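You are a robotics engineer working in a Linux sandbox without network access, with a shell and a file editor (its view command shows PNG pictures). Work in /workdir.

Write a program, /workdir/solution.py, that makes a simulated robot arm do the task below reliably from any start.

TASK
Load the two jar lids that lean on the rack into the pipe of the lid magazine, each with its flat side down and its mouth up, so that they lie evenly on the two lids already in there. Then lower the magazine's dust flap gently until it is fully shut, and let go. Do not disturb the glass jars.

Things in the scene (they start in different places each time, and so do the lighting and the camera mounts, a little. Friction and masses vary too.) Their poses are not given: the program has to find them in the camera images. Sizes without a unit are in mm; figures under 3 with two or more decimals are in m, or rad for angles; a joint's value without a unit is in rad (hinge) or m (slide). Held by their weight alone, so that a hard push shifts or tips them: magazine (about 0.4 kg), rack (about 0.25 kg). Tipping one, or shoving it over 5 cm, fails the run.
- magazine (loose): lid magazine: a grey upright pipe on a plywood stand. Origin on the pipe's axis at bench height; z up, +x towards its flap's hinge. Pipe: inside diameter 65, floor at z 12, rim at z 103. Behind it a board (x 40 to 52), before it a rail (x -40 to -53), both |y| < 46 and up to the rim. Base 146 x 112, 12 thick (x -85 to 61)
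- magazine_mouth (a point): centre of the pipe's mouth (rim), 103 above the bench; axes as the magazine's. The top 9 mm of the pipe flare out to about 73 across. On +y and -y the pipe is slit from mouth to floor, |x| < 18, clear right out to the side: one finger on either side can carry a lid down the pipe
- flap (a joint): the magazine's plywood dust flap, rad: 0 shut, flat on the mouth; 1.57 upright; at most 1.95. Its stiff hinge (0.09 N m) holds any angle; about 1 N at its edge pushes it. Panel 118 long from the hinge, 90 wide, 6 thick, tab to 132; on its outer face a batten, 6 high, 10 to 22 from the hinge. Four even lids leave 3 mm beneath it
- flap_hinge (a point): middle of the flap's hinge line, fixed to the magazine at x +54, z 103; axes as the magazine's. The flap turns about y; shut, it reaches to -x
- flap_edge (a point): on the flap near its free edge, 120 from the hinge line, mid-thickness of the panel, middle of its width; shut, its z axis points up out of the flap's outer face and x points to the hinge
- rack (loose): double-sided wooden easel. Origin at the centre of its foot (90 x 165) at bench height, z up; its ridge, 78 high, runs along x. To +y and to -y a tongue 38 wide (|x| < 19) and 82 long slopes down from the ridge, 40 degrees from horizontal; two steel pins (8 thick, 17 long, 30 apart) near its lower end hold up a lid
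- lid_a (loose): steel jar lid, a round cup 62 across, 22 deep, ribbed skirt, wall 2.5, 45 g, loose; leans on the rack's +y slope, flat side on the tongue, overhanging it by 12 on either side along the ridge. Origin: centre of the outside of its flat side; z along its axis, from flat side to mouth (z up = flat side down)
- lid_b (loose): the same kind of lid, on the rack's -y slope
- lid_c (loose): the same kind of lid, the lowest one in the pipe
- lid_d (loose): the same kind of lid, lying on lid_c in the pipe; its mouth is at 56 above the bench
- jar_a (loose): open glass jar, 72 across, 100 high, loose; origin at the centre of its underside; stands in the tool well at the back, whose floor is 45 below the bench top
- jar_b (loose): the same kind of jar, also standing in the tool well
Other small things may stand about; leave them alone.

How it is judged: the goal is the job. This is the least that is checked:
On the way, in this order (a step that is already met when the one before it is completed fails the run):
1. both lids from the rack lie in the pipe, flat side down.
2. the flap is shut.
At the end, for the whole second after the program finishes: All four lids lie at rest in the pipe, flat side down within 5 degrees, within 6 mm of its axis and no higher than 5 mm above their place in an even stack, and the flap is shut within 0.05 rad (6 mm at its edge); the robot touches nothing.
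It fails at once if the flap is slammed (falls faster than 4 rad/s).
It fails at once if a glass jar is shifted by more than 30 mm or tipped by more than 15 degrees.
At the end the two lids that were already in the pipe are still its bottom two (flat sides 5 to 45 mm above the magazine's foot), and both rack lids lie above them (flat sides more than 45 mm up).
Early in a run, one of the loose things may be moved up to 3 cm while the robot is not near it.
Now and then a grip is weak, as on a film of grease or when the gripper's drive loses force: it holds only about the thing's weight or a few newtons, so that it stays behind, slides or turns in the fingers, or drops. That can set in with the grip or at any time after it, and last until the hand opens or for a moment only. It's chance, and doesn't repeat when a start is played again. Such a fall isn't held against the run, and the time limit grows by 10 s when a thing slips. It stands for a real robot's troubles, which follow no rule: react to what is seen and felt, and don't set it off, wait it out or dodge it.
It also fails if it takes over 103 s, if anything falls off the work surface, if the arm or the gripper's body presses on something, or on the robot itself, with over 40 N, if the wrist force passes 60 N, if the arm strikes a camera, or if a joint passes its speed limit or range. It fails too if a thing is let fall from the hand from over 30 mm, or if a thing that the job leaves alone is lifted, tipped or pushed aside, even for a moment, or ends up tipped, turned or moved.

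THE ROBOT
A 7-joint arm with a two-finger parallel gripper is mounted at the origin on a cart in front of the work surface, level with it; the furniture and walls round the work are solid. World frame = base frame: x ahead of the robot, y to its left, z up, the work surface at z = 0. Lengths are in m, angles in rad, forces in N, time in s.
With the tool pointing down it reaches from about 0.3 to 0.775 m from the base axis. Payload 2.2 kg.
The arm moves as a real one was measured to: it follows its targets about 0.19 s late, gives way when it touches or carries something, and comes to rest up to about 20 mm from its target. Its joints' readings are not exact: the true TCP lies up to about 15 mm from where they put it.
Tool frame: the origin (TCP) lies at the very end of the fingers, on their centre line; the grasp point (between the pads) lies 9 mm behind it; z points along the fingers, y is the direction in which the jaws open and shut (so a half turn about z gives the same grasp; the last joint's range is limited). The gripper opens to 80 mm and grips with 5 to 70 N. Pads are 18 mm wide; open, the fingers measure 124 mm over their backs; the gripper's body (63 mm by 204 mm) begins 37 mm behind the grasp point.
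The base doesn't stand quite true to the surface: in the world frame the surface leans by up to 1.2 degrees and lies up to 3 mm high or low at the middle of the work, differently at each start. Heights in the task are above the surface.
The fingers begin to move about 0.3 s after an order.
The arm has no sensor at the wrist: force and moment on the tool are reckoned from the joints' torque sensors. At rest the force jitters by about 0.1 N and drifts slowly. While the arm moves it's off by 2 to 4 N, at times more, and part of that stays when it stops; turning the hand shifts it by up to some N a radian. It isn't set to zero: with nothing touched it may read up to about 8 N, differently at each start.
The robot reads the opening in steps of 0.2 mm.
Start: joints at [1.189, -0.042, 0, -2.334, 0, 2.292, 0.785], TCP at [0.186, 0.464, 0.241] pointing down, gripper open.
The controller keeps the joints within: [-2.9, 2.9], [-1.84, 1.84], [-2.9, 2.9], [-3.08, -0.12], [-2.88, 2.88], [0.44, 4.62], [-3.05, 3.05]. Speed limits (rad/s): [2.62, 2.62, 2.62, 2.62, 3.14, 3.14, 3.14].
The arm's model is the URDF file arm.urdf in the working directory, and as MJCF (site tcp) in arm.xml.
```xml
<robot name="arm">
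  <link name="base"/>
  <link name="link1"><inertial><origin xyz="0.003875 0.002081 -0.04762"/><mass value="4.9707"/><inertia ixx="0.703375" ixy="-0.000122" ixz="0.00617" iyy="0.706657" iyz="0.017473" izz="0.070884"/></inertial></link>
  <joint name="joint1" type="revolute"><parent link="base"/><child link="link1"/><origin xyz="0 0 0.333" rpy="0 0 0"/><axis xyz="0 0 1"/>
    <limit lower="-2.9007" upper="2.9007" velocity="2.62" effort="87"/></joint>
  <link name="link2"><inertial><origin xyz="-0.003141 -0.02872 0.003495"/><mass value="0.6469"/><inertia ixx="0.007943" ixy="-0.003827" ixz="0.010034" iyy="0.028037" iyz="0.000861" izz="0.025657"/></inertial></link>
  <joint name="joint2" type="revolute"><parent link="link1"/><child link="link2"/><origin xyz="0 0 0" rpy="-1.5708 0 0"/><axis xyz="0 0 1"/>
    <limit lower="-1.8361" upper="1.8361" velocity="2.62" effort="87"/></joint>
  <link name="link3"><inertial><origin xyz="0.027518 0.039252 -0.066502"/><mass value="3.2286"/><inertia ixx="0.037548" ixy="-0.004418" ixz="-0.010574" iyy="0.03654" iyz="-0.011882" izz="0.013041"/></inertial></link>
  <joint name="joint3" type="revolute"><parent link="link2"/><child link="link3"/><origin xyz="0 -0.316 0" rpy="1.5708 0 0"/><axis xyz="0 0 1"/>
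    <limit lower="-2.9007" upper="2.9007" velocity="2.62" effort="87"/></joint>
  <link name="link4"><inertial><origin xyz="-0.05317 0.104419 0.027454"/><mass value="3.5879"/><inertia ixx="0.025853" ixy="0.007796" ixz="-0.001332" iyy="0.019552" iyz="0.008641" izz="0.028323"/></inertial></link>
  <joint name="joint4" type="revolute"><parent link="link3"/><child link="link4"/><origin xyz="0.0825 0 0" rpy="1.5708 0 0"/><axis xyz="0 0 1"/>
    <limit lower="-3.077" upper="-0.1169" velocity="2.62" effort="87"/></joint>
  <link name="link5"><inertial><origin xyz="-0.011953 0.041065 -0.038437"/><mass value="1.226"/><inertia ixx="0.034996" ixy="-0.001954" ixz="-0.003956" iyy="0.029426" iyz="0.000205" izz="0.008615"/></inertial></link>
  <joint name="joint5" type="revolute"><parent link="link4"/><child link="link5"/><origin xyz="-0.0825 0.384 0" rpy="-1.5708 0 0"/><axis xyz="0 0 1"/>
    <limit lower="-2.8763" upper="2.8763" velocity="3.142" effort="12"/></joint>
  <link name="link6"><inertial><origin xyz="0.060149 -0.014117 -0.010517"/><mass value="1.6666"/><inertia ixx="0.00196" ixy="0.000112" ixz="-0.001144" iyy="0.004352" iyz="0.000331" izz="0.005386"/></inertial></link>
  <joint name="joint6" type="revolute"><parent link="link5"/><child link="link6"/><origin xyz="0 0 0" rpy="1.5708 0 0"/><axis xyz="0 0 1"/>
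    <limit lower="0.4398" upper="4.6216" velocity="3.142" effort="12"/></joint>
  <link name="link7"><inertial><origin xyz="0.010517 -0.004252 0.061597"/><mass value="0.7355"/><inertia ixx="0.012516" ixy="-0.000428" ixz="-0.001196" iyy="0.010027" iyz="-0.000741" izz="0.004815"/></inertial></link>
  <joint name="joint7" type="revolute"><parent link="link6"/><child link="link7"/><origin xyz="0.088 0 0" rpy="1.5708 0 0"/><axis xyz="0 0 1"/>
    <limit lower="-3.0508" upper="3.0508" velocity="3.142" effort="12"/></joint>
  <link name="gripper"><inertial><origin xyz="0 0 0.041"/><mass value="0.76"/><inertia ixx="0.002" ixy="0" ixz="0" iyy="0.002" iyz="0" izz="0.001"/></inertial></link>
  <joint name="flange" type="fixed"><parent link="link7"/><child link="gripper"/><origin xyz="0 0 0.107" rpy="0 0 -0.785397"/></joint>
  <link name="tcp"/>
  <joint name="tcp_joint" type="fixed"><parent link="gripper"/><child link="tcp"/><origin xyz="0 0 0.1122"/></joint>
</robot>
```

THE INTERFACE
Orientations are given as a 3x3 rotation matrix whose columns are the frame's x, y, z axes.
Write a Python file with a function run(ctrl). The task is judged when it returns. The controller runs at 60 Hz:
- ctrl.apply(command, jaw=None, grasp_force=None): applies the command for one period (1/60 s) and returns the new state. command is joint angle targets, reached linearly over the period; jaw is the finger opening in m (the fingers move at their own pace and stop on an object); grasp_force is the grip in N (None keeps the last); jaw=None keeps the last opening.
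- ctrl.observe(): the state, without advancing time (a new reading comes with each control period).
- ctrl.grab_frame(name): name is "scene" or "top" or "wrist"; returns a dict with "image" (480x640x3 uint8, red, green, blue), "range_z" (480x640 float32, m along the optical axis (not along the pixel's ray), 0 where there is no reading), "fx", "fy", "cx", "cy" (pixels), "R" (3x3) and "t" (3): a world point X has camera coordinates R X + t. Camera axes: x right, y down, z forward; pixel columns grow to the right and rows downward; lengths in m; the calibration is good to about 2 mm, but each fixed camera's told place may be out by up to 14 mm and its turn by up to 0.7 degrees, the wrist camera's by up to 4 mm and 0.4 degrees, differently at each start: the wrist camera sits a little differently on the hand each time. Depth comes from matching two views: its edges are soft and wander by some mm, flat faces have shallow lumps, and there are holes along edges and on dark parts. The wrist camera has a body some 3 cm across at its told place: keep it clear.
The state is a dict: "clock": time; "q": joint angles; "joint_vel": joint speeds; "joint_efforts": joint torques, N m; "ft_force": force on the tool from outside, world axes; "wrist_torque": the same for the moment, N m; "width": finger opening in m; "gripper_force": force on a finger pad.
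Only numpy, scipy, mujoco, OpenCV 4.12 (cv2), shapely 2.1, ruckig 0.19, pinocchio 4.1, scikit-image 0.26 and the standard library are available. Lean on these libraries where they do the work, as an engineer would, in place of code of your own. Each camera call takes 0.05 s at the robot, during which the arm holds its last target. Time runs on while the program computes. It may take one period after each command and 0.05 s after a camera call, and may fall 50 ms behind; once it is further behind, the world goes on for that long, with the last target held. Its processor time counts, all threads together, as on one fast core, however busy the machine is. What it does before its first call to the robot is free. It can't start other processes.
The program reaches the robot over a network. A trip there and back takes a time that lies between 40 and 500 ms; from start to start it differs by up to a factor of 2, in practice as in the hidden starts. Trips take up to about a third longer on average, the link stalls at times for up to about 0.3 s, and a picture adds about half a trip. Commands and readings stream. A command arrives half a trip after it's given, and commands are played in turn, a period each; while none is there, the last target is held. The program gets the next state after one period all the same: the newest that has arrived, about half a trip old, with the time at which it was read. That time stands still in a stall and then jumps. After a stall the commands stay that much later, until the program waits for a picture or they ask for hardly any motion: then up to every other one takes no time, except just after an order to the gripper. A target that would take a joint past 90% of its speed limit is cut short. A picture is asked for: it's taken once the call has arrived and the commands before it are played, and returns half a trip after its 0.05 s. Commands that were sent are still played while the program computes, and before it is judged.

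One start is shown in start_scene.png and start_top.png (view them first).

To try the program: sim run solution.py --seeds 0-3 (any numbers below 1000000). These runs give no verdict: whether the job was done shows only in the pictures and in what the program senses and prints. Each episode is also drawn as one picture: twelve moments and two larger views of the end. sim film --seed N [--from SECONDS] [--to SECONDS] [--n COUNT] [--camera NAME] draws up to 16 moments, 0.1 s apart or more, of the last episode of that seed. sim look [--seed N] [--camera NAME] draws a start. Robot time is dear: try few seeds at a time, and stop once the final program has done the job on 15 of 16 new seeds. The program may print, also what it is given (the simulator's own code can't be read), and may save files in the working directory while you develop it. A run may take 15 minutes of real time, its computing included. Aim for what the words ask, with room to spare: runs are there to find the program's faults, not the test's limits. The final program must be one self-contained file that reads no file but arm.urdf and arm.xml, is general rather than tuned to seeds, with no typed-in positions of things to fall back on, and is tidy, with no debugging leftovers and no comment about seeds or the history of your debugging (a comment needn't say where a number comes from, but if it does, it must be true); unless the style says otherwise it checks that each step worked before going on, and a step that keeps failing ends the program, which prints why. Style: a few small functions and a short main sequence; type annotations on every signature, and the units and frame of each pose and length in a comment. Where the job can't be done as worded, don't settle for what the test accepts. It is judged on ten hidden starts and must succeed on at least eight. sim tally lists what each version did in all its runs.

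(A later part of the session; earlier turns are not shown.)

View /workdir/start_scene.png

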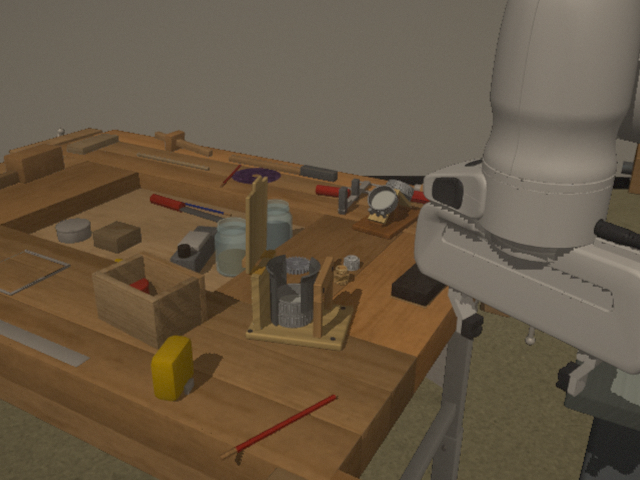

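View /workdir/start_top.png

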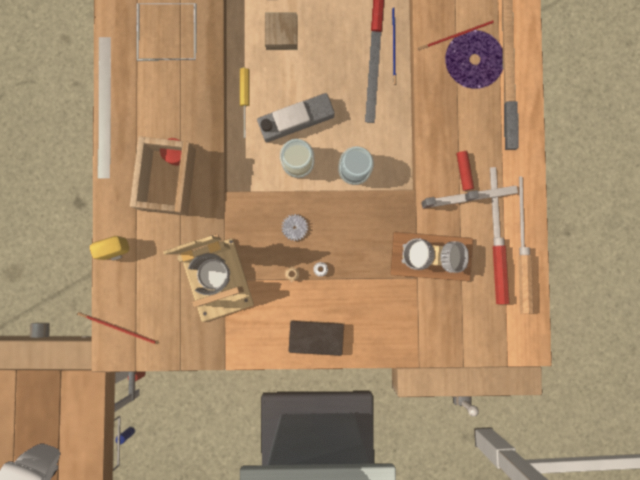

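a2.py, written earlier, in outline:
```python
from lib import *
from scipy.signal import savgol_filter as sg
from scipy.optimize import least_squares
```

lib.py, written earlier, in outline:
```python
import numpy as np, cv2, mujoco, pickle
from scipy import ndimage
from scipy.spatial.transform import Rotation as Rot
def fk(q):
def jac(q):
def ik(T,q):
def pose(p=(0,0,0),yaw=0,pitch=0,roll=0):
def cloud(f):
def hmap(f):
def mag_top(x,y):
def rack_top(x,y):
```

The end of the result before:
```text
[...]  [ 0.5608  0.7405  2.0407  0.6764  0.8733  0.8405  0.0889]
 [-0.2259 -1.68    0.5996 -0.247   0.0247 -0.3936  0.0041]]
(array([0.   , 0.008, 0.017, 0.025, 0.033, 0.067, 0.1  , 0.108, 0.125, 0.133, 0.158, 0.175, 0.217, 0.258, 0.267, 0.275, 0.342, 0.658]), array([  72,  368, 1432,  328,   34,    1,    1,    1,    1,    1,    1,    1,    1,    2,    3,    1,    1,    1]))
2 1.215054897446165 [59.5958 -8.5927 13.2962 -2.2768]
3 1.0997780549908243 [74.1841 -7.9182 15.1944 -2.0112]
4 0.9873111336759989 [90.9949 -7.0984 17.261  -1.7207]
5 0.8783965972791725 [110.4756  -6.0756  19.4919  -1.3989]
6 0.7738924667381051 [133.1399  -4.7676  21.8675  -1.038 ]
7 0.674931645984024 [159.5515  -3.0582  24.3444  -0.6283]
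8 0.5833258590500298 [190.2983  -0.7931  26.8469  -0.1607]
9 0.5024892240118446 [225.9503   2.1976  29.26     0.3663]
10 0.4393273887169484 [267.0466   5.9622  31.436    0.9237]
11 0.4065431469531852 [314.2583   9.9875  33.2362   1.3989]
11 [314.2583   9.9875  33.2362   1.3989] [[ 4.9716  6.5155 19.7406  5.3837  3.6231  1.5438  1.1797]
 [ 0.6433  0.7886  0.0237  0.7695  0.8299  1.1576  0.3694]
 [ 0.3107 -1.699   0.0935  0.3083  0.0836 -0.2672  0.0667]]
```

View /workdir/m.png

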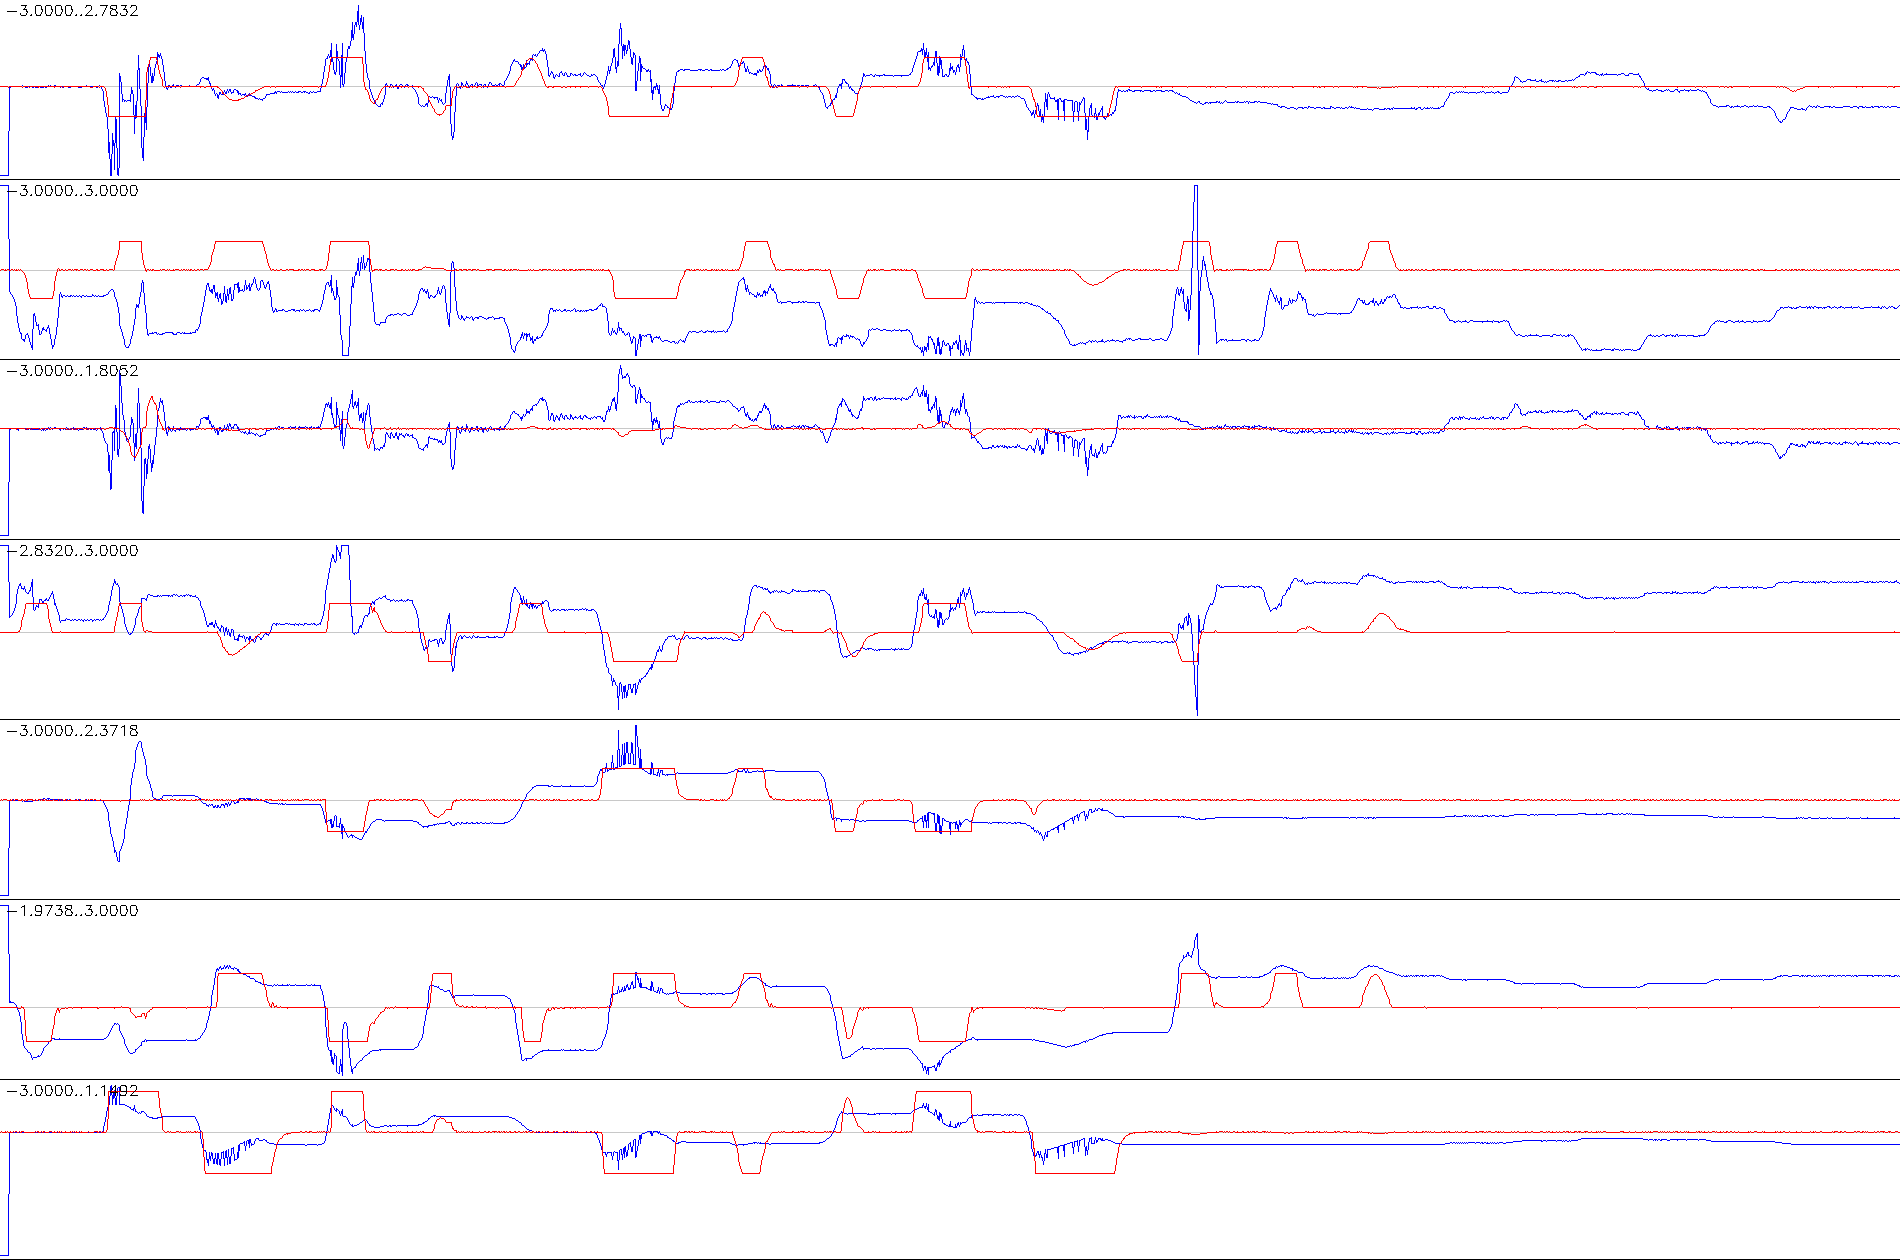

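```bash
cd /workdir; cat > a3.py <<'E'
from a2 import *
Kq=np.array([40,30,50,25,35,25,10.]);Dq=np.array([4,6,5,5,3,2,1.])
for fn in('122959','173931'):
    log,F=pickle.load(open(f'data/p1_{fn}.pkl','rb'))
    C=np.array([l[0] for l in log]);Q=np.array([l[1]['q'] for l in log]);V=np.array([l[1]['joint_vel'] for l in log]);t=np.array([l[1]['clock'] for l in log])
    tt=np.unique(t,return_index=True)[1]
    from scipy.interpolate import interp1d
    g=np.arange(0,t[-1],1/60);Vg=interp1d(t[tt],V[tt],axis=0,fill_value='extrapolate')(g);A=interp1d(g,sg(Vg,7,2,deriv=1,delta=1/60,axis=0),axis=0,fill_value='extrapolate')(t)
    Js=np.array([jac(q) for q in Q]);MA=[];G=[]
    for q,v,a in zip(Q,V,A):
        D.qpos[:]=q;D.qvel[:]=0;mujoco.mj_forward(M,D);r=np.zeros(7);mujoco.mj_mulM(M,D,r,a);MA.append(r);G.append(D.qfrc_bias.copy())
    MA=np.array(MA);G=np.array(G)
    mv=lambda K,x:np.einsum('njk,nk->nj',K,x)
    # segments between rests
    mvg=abs(np.diff(C,axis=0,prepend=C[:1])).max(1)>0
    lab,n=ndimage.label(mvg);seg=ndimage.maximum_filter1d(lab,41,origin=20)
    starts=[np.argmax(lab==i+1) for i in range(n)];seg=np.clip(np.searchsorted(starts,np.arange(len(C)),'right')-1,0,None)
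    base=np.array([np.median((t-np.arange(len(t))/60)[seg==i]) for i in range(n)])
    Ci=interp1d(np.arange(len(C)),C,axis=0,bounds_error=False,fill_value=(C[0],C[-1]))
    ok=abs(V)>0.015
    def tau(p):
        J=Js.copy();z=np.array([fk(q)[:3,2] for q in Q]) if 0 else Z
        J[:,:3]+=np.cross(J[:,3:].transpose(0,2,1),-p[4]*z[:,None]).transpose(0,2,1)
        Kt=np.einsum('nij,nik->njk',J[:,:3],J[:,:3]);Kr=np.einsum('nij,nik->njk',J[:,3:],J[:,3:])
        E=Ci((t-base[seg])*60-p[26:][seg])-Q
        return p[0]*mv(Kt,E)+p[1]*mv(Kr,E)+Kq*E-p[2]*mv(Kt,V)-p[3]*mv(Kr,V)-p[5:12]*V-MA-p[19:26]
    Z=np.array([fk(q)[:3,2] for q in Q])
    p0=np.r_[400,15,37,2,.1,Dq,np.ones(7)*.8,np.zeros(7),np.ones(n)*10]
    r=least_squares(lambda p:(tau(p)-p[12:19]*np.sign(V))[ok],p0,loss='soft_l1',f_scale=.1,x_scale=abs(p0)+.1,max_nfev=25)
    p=r.x;print(np.std(r.fun),p[:5]);print(p[5:26].reshape(3,7));print(p[26:])
    T=tau(p);plot([[np.clip(T[:,j],-2.5,2.5),np.clip(V[:,j]*10,-1,1)] for j in range(7)],f'm{fn}.png')
E
python3 a3.py
```

View /workdir/m122959.png

```text
0.9910579853242565 [357.628    4.5719  35.5676   0.828    0.1519]
[[ 4.5691  6.6689  4.8992  5.245   3.2396  2.3779  0.9894]
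 [ 0.5859 -0.4236  0.4066  0.5927  0.6212  0.5892  0.2564]
 [ 0.0077 -0.1735 -0.0022  0.0741 -0.0073 -0.0321  0.0171]]
[14.538  11.0731 11.0524 11.1981 11.7153 13.2953 11.4186 10.3141 13.3312 12.1213 10.9073 10.3782 10.4706 13.7976 10.     10.     10.129  10.     10.
  9.966 ]
0.392264988626969 [391.6306  11.4264  37.8815   1.6505   0.1161]
[[ 4.3085  8.1006  8.1746  5.8624  3.173   1.931   0.9325]
 [ 0.746   0.5735  0.5694  0.701   0.7379  0.7901  0.3827]
 [ 0.3233 -2.2028  0.0797  0.5683  0.0446 -0.1004  0.0553]]
[11.9838 12.0026 12.3268 12.016  11.9811 12.2593 11.7789 11.3262  9.9669 11.7461 11.9359 12.4348 13.7349 11.7715 10.     10.     10.     10.     10.
 10.    ]
```

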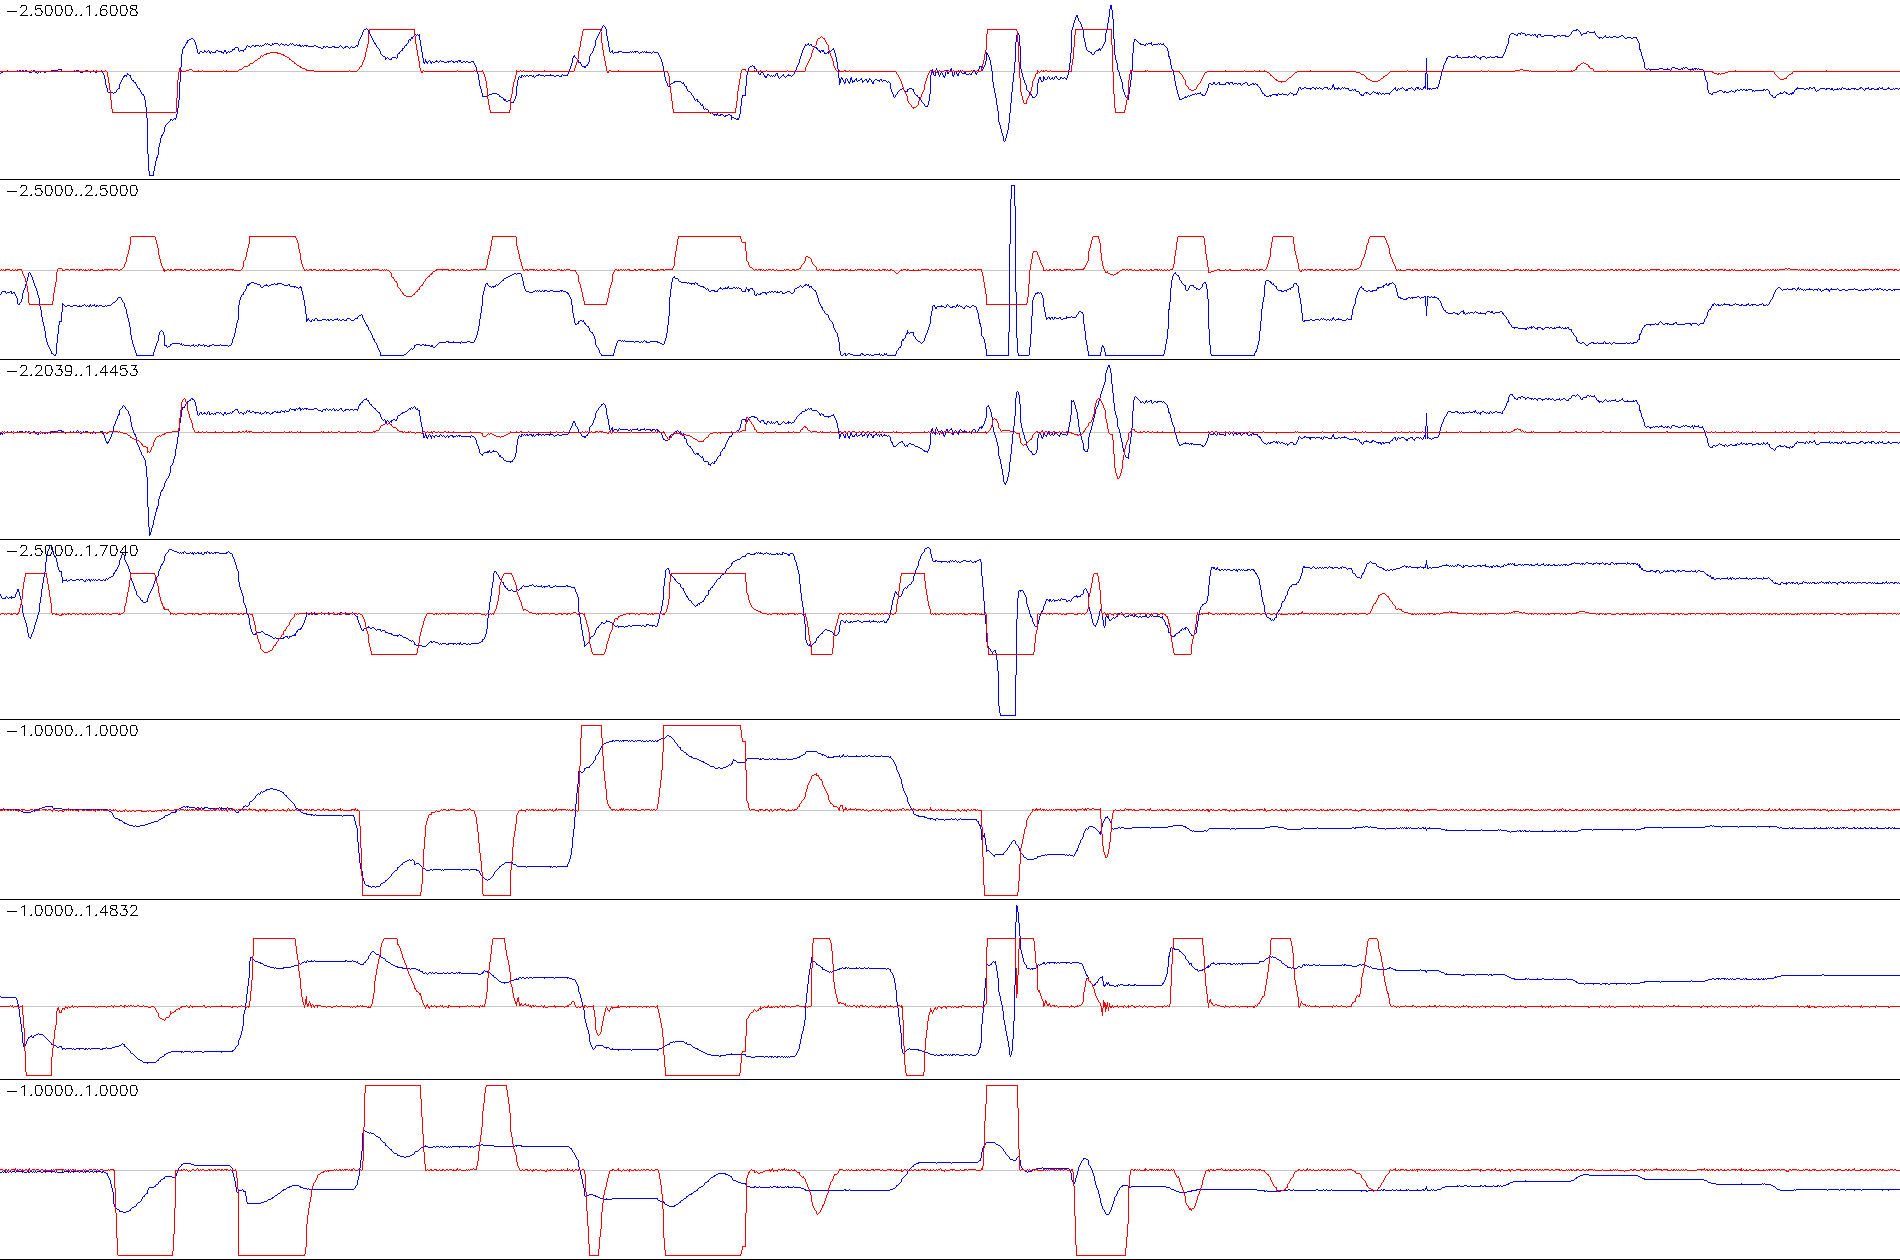

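```bash
cd /workdir; cat > a4.py <<'E'
from a2 import *
Kq=np.array([40,30,50,25,35,25,10.]);Dq=np.array([4,6,5,5,3,2,1.])
def KD(q):
    J=jac(q);z=fk(q)[:3,2];J[:3]+=np.cross(J[3:].T,-.1122*z).T
    return np.diag(Kq)+J.T@np.diag([400]*3+[15]*3)@J,np.diag(Dq)+J.T@np.diag([37]*3+[2]*3)@J,J
if __name__=='__main__':
  rows=[[] for j in range(7)]
  for fn,lag in(('122959',11),('173931',12)):
    log,F=pickle.load(open(f'data/p1_{fn}.pkl','rb'))
    C=np.array([l[0] for l in log]);Q=np.array([l[1]['q'] for l in log]);V=np.array([l[1]['joint_vel'] for l in log]);t=np.array([l[1]['clock'] for l in log])
    E=np.roll(C,lag,0)-Q;T=[];G=[];A=sg(V,7,2,deriv=1,delta=1/60,axis=0)
    for q,e,v,a in zip(Q,E,V,A):
        K,Dm,J=KD(q);D.qvel[:]=0;mujoco.mj_forward(M,D);r=np.zeros(7);mujoco.mj_mulM(M,D,r,a);T.append(K@e-Dm@v-r);G.append(J[2])
    T=np.array(T);G=np.array(G);slow=ndimage.maximum_filter1d(abs(V).max(1),9)<.25
    for j in range(7):
        k=slow&(abs(V[:,j])>.005);X=np.c_[np.sign(V[k,j]),G[k,j] if j in(1,3,5) else np.ones(k.sum())]
        p=np.linalg.lstsq(X,T[k,j],rcond=None)[0];print(j,k.sum(),(V[k,j]>0).sum(),p,np.std(X@p-T[k,j]))
    if fn=='173931':plot([[np.clip(T[:,j]-3*G[:,j],-2,2),np.clip(V[:,j]*20,-1,1)] for j in range(7)],'m.png')
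E
python3 a4.py
```

View /workdir/m.png

```text
0 212 68 [0.756  0.1636] 0.20487970751137366
1 213 148 [1.229  3.4804] 0.306792453153536
2 60 49 [0.6066 0.0933] 0.1486626014401139
3 198 134 [0.8981 1.8676] 0.1385648884002486
4 100 58 [0.7618 0.0436] 0.050853095475566726
5 223 156 [0.8243 0.2256] 0.12021861719816684
6 175 30 [0.4233 0.0415] 0.028620076363386867
0 157 54 [0.7795 0.3069] 0.2567987205283975
1 208 136 [1.0775 3.5978] 0.2335655581945263
2 67 46 [0.5876 0.2042] 0.08365148346446871
3 273 173 [0.9014 1.7212] 0.19708101004628423
4 132 46 [0.7265 0.0751] 0.05432462713704757
5 235 160 [0.8189 0.3122] 0.14443295178288576
6 121 54 [0.4306 0.0663] 0.025319295246248204
```

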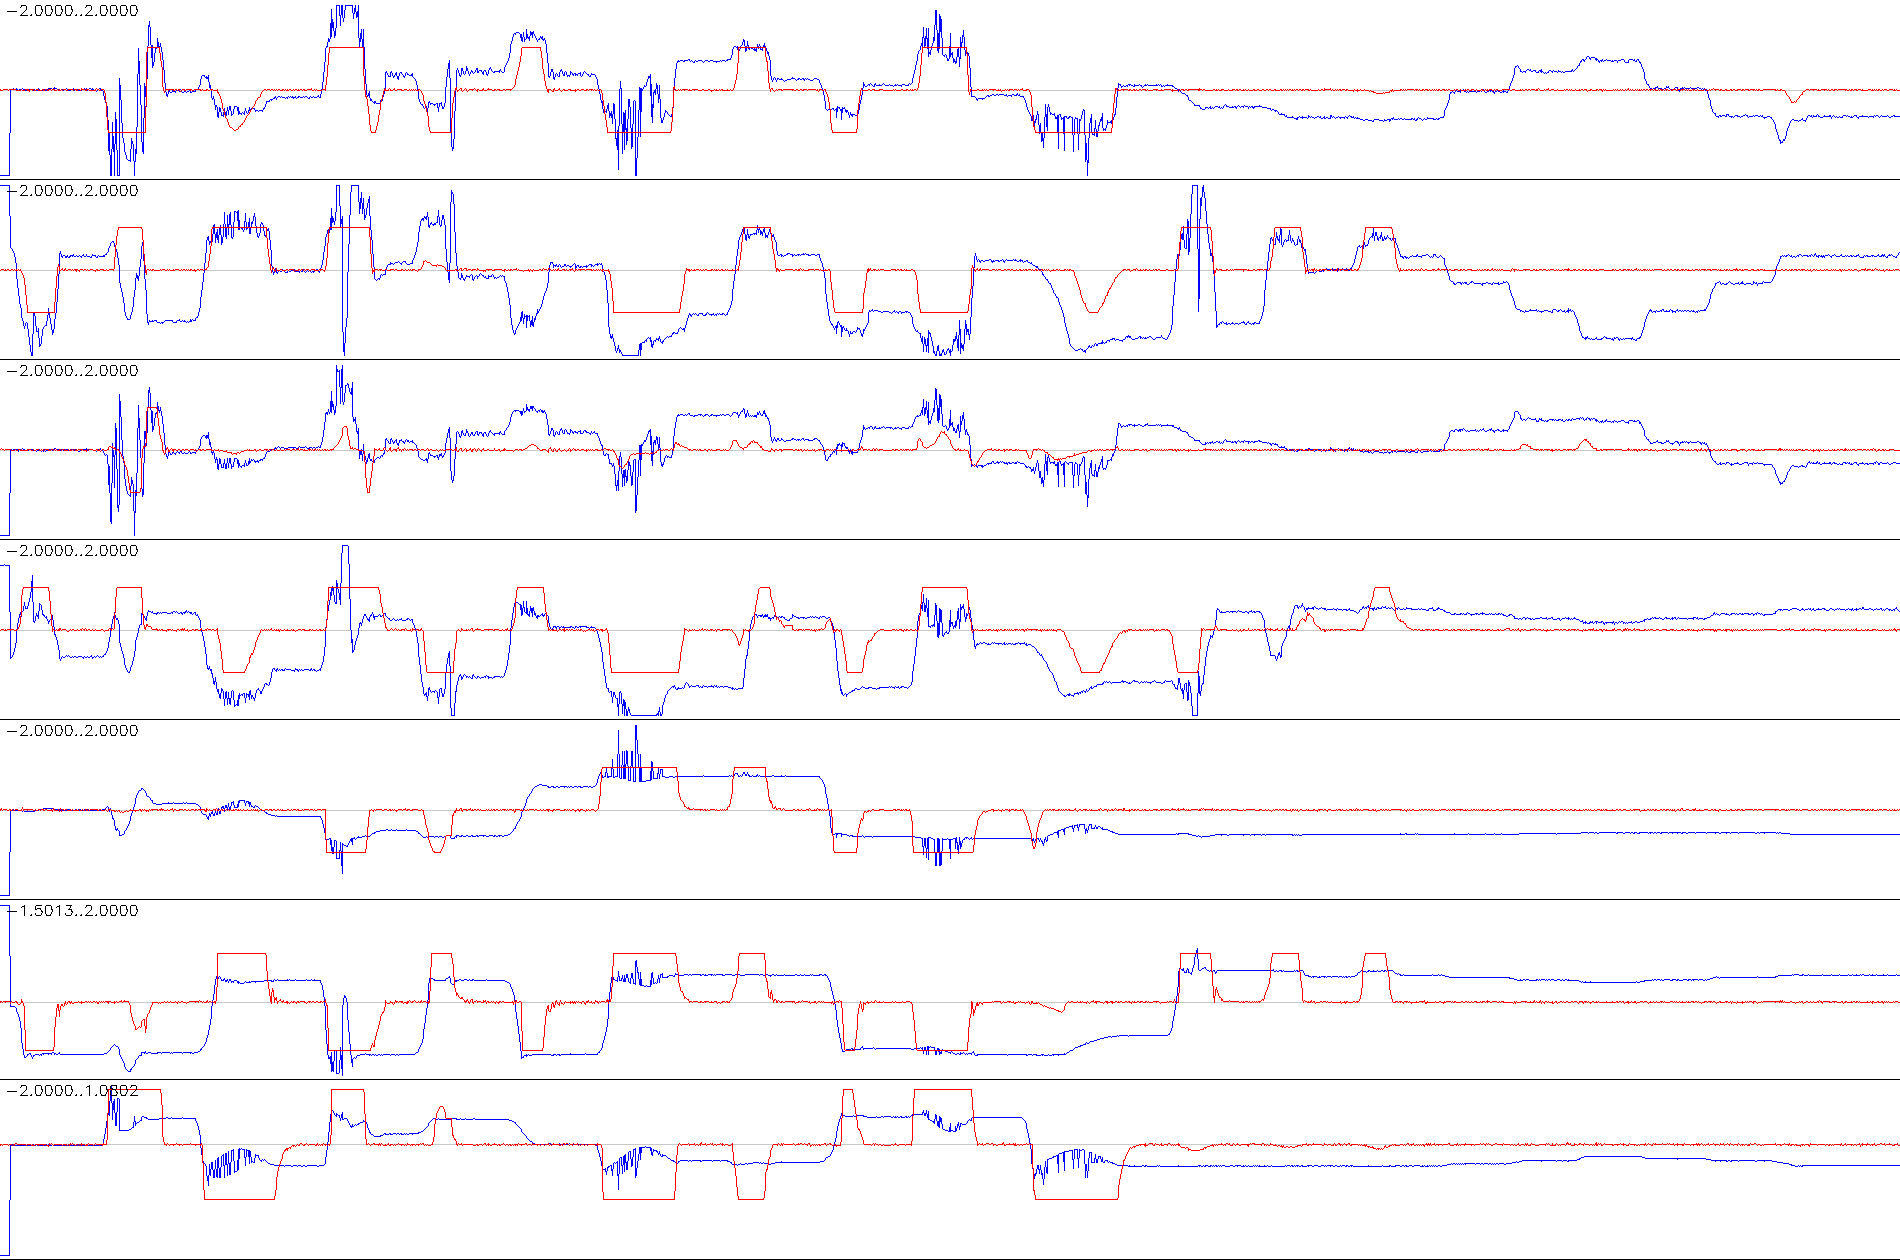

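```bash
cd /workdir; cat > fit.py <<'E'
from lib import *
from scipy.optimize import least_squares
def inv(T): return np.linalg.inv(T)
def tf(T,P): return P@T[:3,:3].T+T[:3,3]
def box(P,lo,hi):
    d=np.maximum(np.array(lo)-P,P-np.array(hi));return np.linalg.norm(np.maximum(d,0),axis=1)+np.minimum(d.max(1),0)
def ring(P,r0,r1,z0,z1):
    return box(np.c_[np.hypot(P[:,0],P[:,1]),P[:,2]],(r0,z0),(r1,z1))
def lid(P): return np.minimum(ring(P,-1,.031,0,.0025),ring(P,.0285,.031,0,.022))
def mag(P):
    A=np.c_[P[:,0],abs(P[:,1]),P[:,2]]
    r=np.hypot(P[:,0],P[:,1])-np.clip((P[:,2]-.094)/.009,0,1)*.004
    pipe=np.maximum(box(np.c_[r,P[:,2]],(.0325,0),(.0355,.103)),.018-abs(P[:,0]))
    return np.min([P[:,2],box(A,(-.085,-1,0),(.061,.056,.012)),box(A,(.04,-1,0),(.052,.046,.103)),box(A,(-.053,-1,.083),(-.04,.046,.103)),box(A,(-.053,.034,0),(-.04,.046,.103)),pipe],0)
def dT(x):
    T=np.eye(4);T[:3,:3]=Rot.from_rotvec(x[3:]).as_matrix();T[:3,3]=x[:3];return T
def fit(P,sdf,T,scales=(.006,.002,.0008)):
    for s in scales:
        Q=tf(inv(T),P);Q=Q[abs(sdf(Q))<3*s];Q=Q[::max(1,len(Q)//3000)]
        r=least_squares(lambda x:np.r_[sdf(tf(dT(x),Q)),x*.002],np.zeros(6),loss='cauchy',f_scale=s,x_scale=[1,1,1,20,20,20],max_nfev=15)
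        T=T@inv(dT(r.x))
    return T,np.median(abs(r.fun)),len(Q)
def pts(f,step=2):
    return cloud(f)[::step,::step][f['range_z'][::step,::step]>0]
def views(Q,val,lim=.1,sc=3200,zc=.06):
    ims=[];n=int(2*lim*sc);col=cv2.applyColorMap(np.clip(128+val/.003*128,0,255).astype(np.uint8)[:,None],cv2.COLORMAP_JET)[:,0]
    for a,b,o in((0,1,0),(0,2,zc),(1,2,zc)):
        im=np.zeros((n,n,3),np.uint8);im[n//2::32]=50;im[n//2::-32]=50;im[:,n//2::32]=50;im[:,n//2::-32]=50;im[n//2]=120;im[:,n//2]=120
        u=((Q[:,a]+lim)*sc).astype(int);v=((lim-Q[:,b]+o)*sc).astype(int);k=(u>=0)&(u<n)&(v>=0)&(v<n);im[v[k],u[k]]=col[k];ims.append(im)
    return np.hstack(ims)
def show(T): return np.r_[T[:3,3]*1000,Rot.from_matrix(T[:3,:3]).as_euler('xyz',degrees=True)].round(2)
if __name__=='__main__':
  for fn in('122959','173931'):
    log,F=pickle.load(open(f'data/p1_{fn}.pkl','rb'));ims=[]
    for n in('mag20','mag16','mag13','shut'):
        P=pts(F[n]);Q=tf(inv(F['Tm']),P);P=P[(abs(Q[:,0]+.01)<.1)&(abs(Q[:,1])<.08)&(Q[:,2]<.12)]
        T,r,k=fit(P,mag,F['Tm']);print(n,show(T),r,k)
        Q=tf(inv(T),pts(F[n],1));Q=Q[(abs(Q[:,1])<.07)&(Q[:,2]>.004)]
        if n in('mag20','mag13'):ims.append(views(Q,mag(Q)))
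    cv2.imwrite('m.png',np.vstack(ims));ims=[]
    for sg in(1,-1):
      for n in('rack',f'lid{sg}far',f'lid{sg}'):
        T0=F['Tr']@pose((0,.035*sg,.05),0,0,-sg*np.radians(40));P=pts(F[n]);Q=tf(inv(T0),P);P=P[np.linalg.norm(Q,axis=1)<.05]
        T,r,k=fit(P,lid,T0);print(n,T[:3,3]*1000,np.degrees(T[:3,2]),r,k)
      Q=tf(inv(T),pts(F[n],1));Q=Q[np.linalg.norm(Q,axis=1)<.05];ims.append(views(Q,lid(Q),.05,6400,.01))
    cv2.imwrite('w.png',np.vstack(ims))
E
python3 fit.py
```

View /workdir/m.png

View /workdir/w.png

```text
mag20 [539.46 242.02   3.45  -0.45   0.24  -5.96] 0.000577259441871893 3581
mag16 [538.17 238.65   3.22  -0.44   0.28  -6.04] 0.0005203129183422228 3262
mag13 [538.3  241.06   3.09  -0.54   0.22  -5.92] 0.0005072916601307954 3348
shut [537.85 238.59   3.09  -0.51   0.21  -6.36] 0.0004729871707302874 3018
rack [ 511.4576 -199.7091   59.0354] [-11.5698  32.9566  45.4182] 0.0005339109243200817 2472
lid1far [ 509.334  -191.6189   54.4625] [-10.7496  36.2998  43.0067] 0.000501968700811913 1881
lid1 [ 509.6735 -192.5237   55.0205] [-10.9243  36.0988  43.1317] 0.0005059233804246921 2810
rack [ 525.4024 -249.7715   54.6148] [  9.3365 -40.1802  39.7641] 0.0005191554513929719 1131
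lid-1far [ 525.5126 -254.5528   56.9776] [ 11.0071 -31.0236  46.8955] 0.000606501143606534 3083
lid-1 [ 525.8048 -254.961    55.7677] [ 12.1802 -33.8783  44.5725] 0.0004524062523133652 3068
mag20 [ 553.29 -203.63   -3.17    0.53   -0.33  -26.69] 0.0005635839534745418 3333
mag16 [ 553.18 -203.54   -3.17    0.41   -0.35  -26.67] 0.0005380984666983122 3056
mag13 [ 553.03 -203.32   -3.27    0.4    -0.36  -26.48] 0.000534261020482276 3352
shut [ 552.95 -203.1    -3.42    0.52   -0.26  -26.5 ] 0.0005451190923618093 3193
rack [531.7252 210.1263  57.4734] [10.6817 34.7944 44.25  ] 0.000480576320354358 3203
lid1far [532.7941 214.0052  58.5406] [ 9.7262 35.1022 44.2272] 0.0005265438886305914 2850
lid1 [532.2871 213.7722  58.5619] [ 9.5226 35.2826 44.1278] 0.0005218204734151058 4739
rack [515.5922 156.675   56.1588] [-12.4958 -36.6964  42.1904] 0.0005322162001749516 1655
lid-1far [513.297  155.1519  53.8223] [-11.1158 -35.0035  43.9773] 0.0005187933344430792 3499
lid-1 [513.215  155.5748  54.0585] [-11.0399 -35.1262  43.8985] 0.0005137347848493991 5997
```

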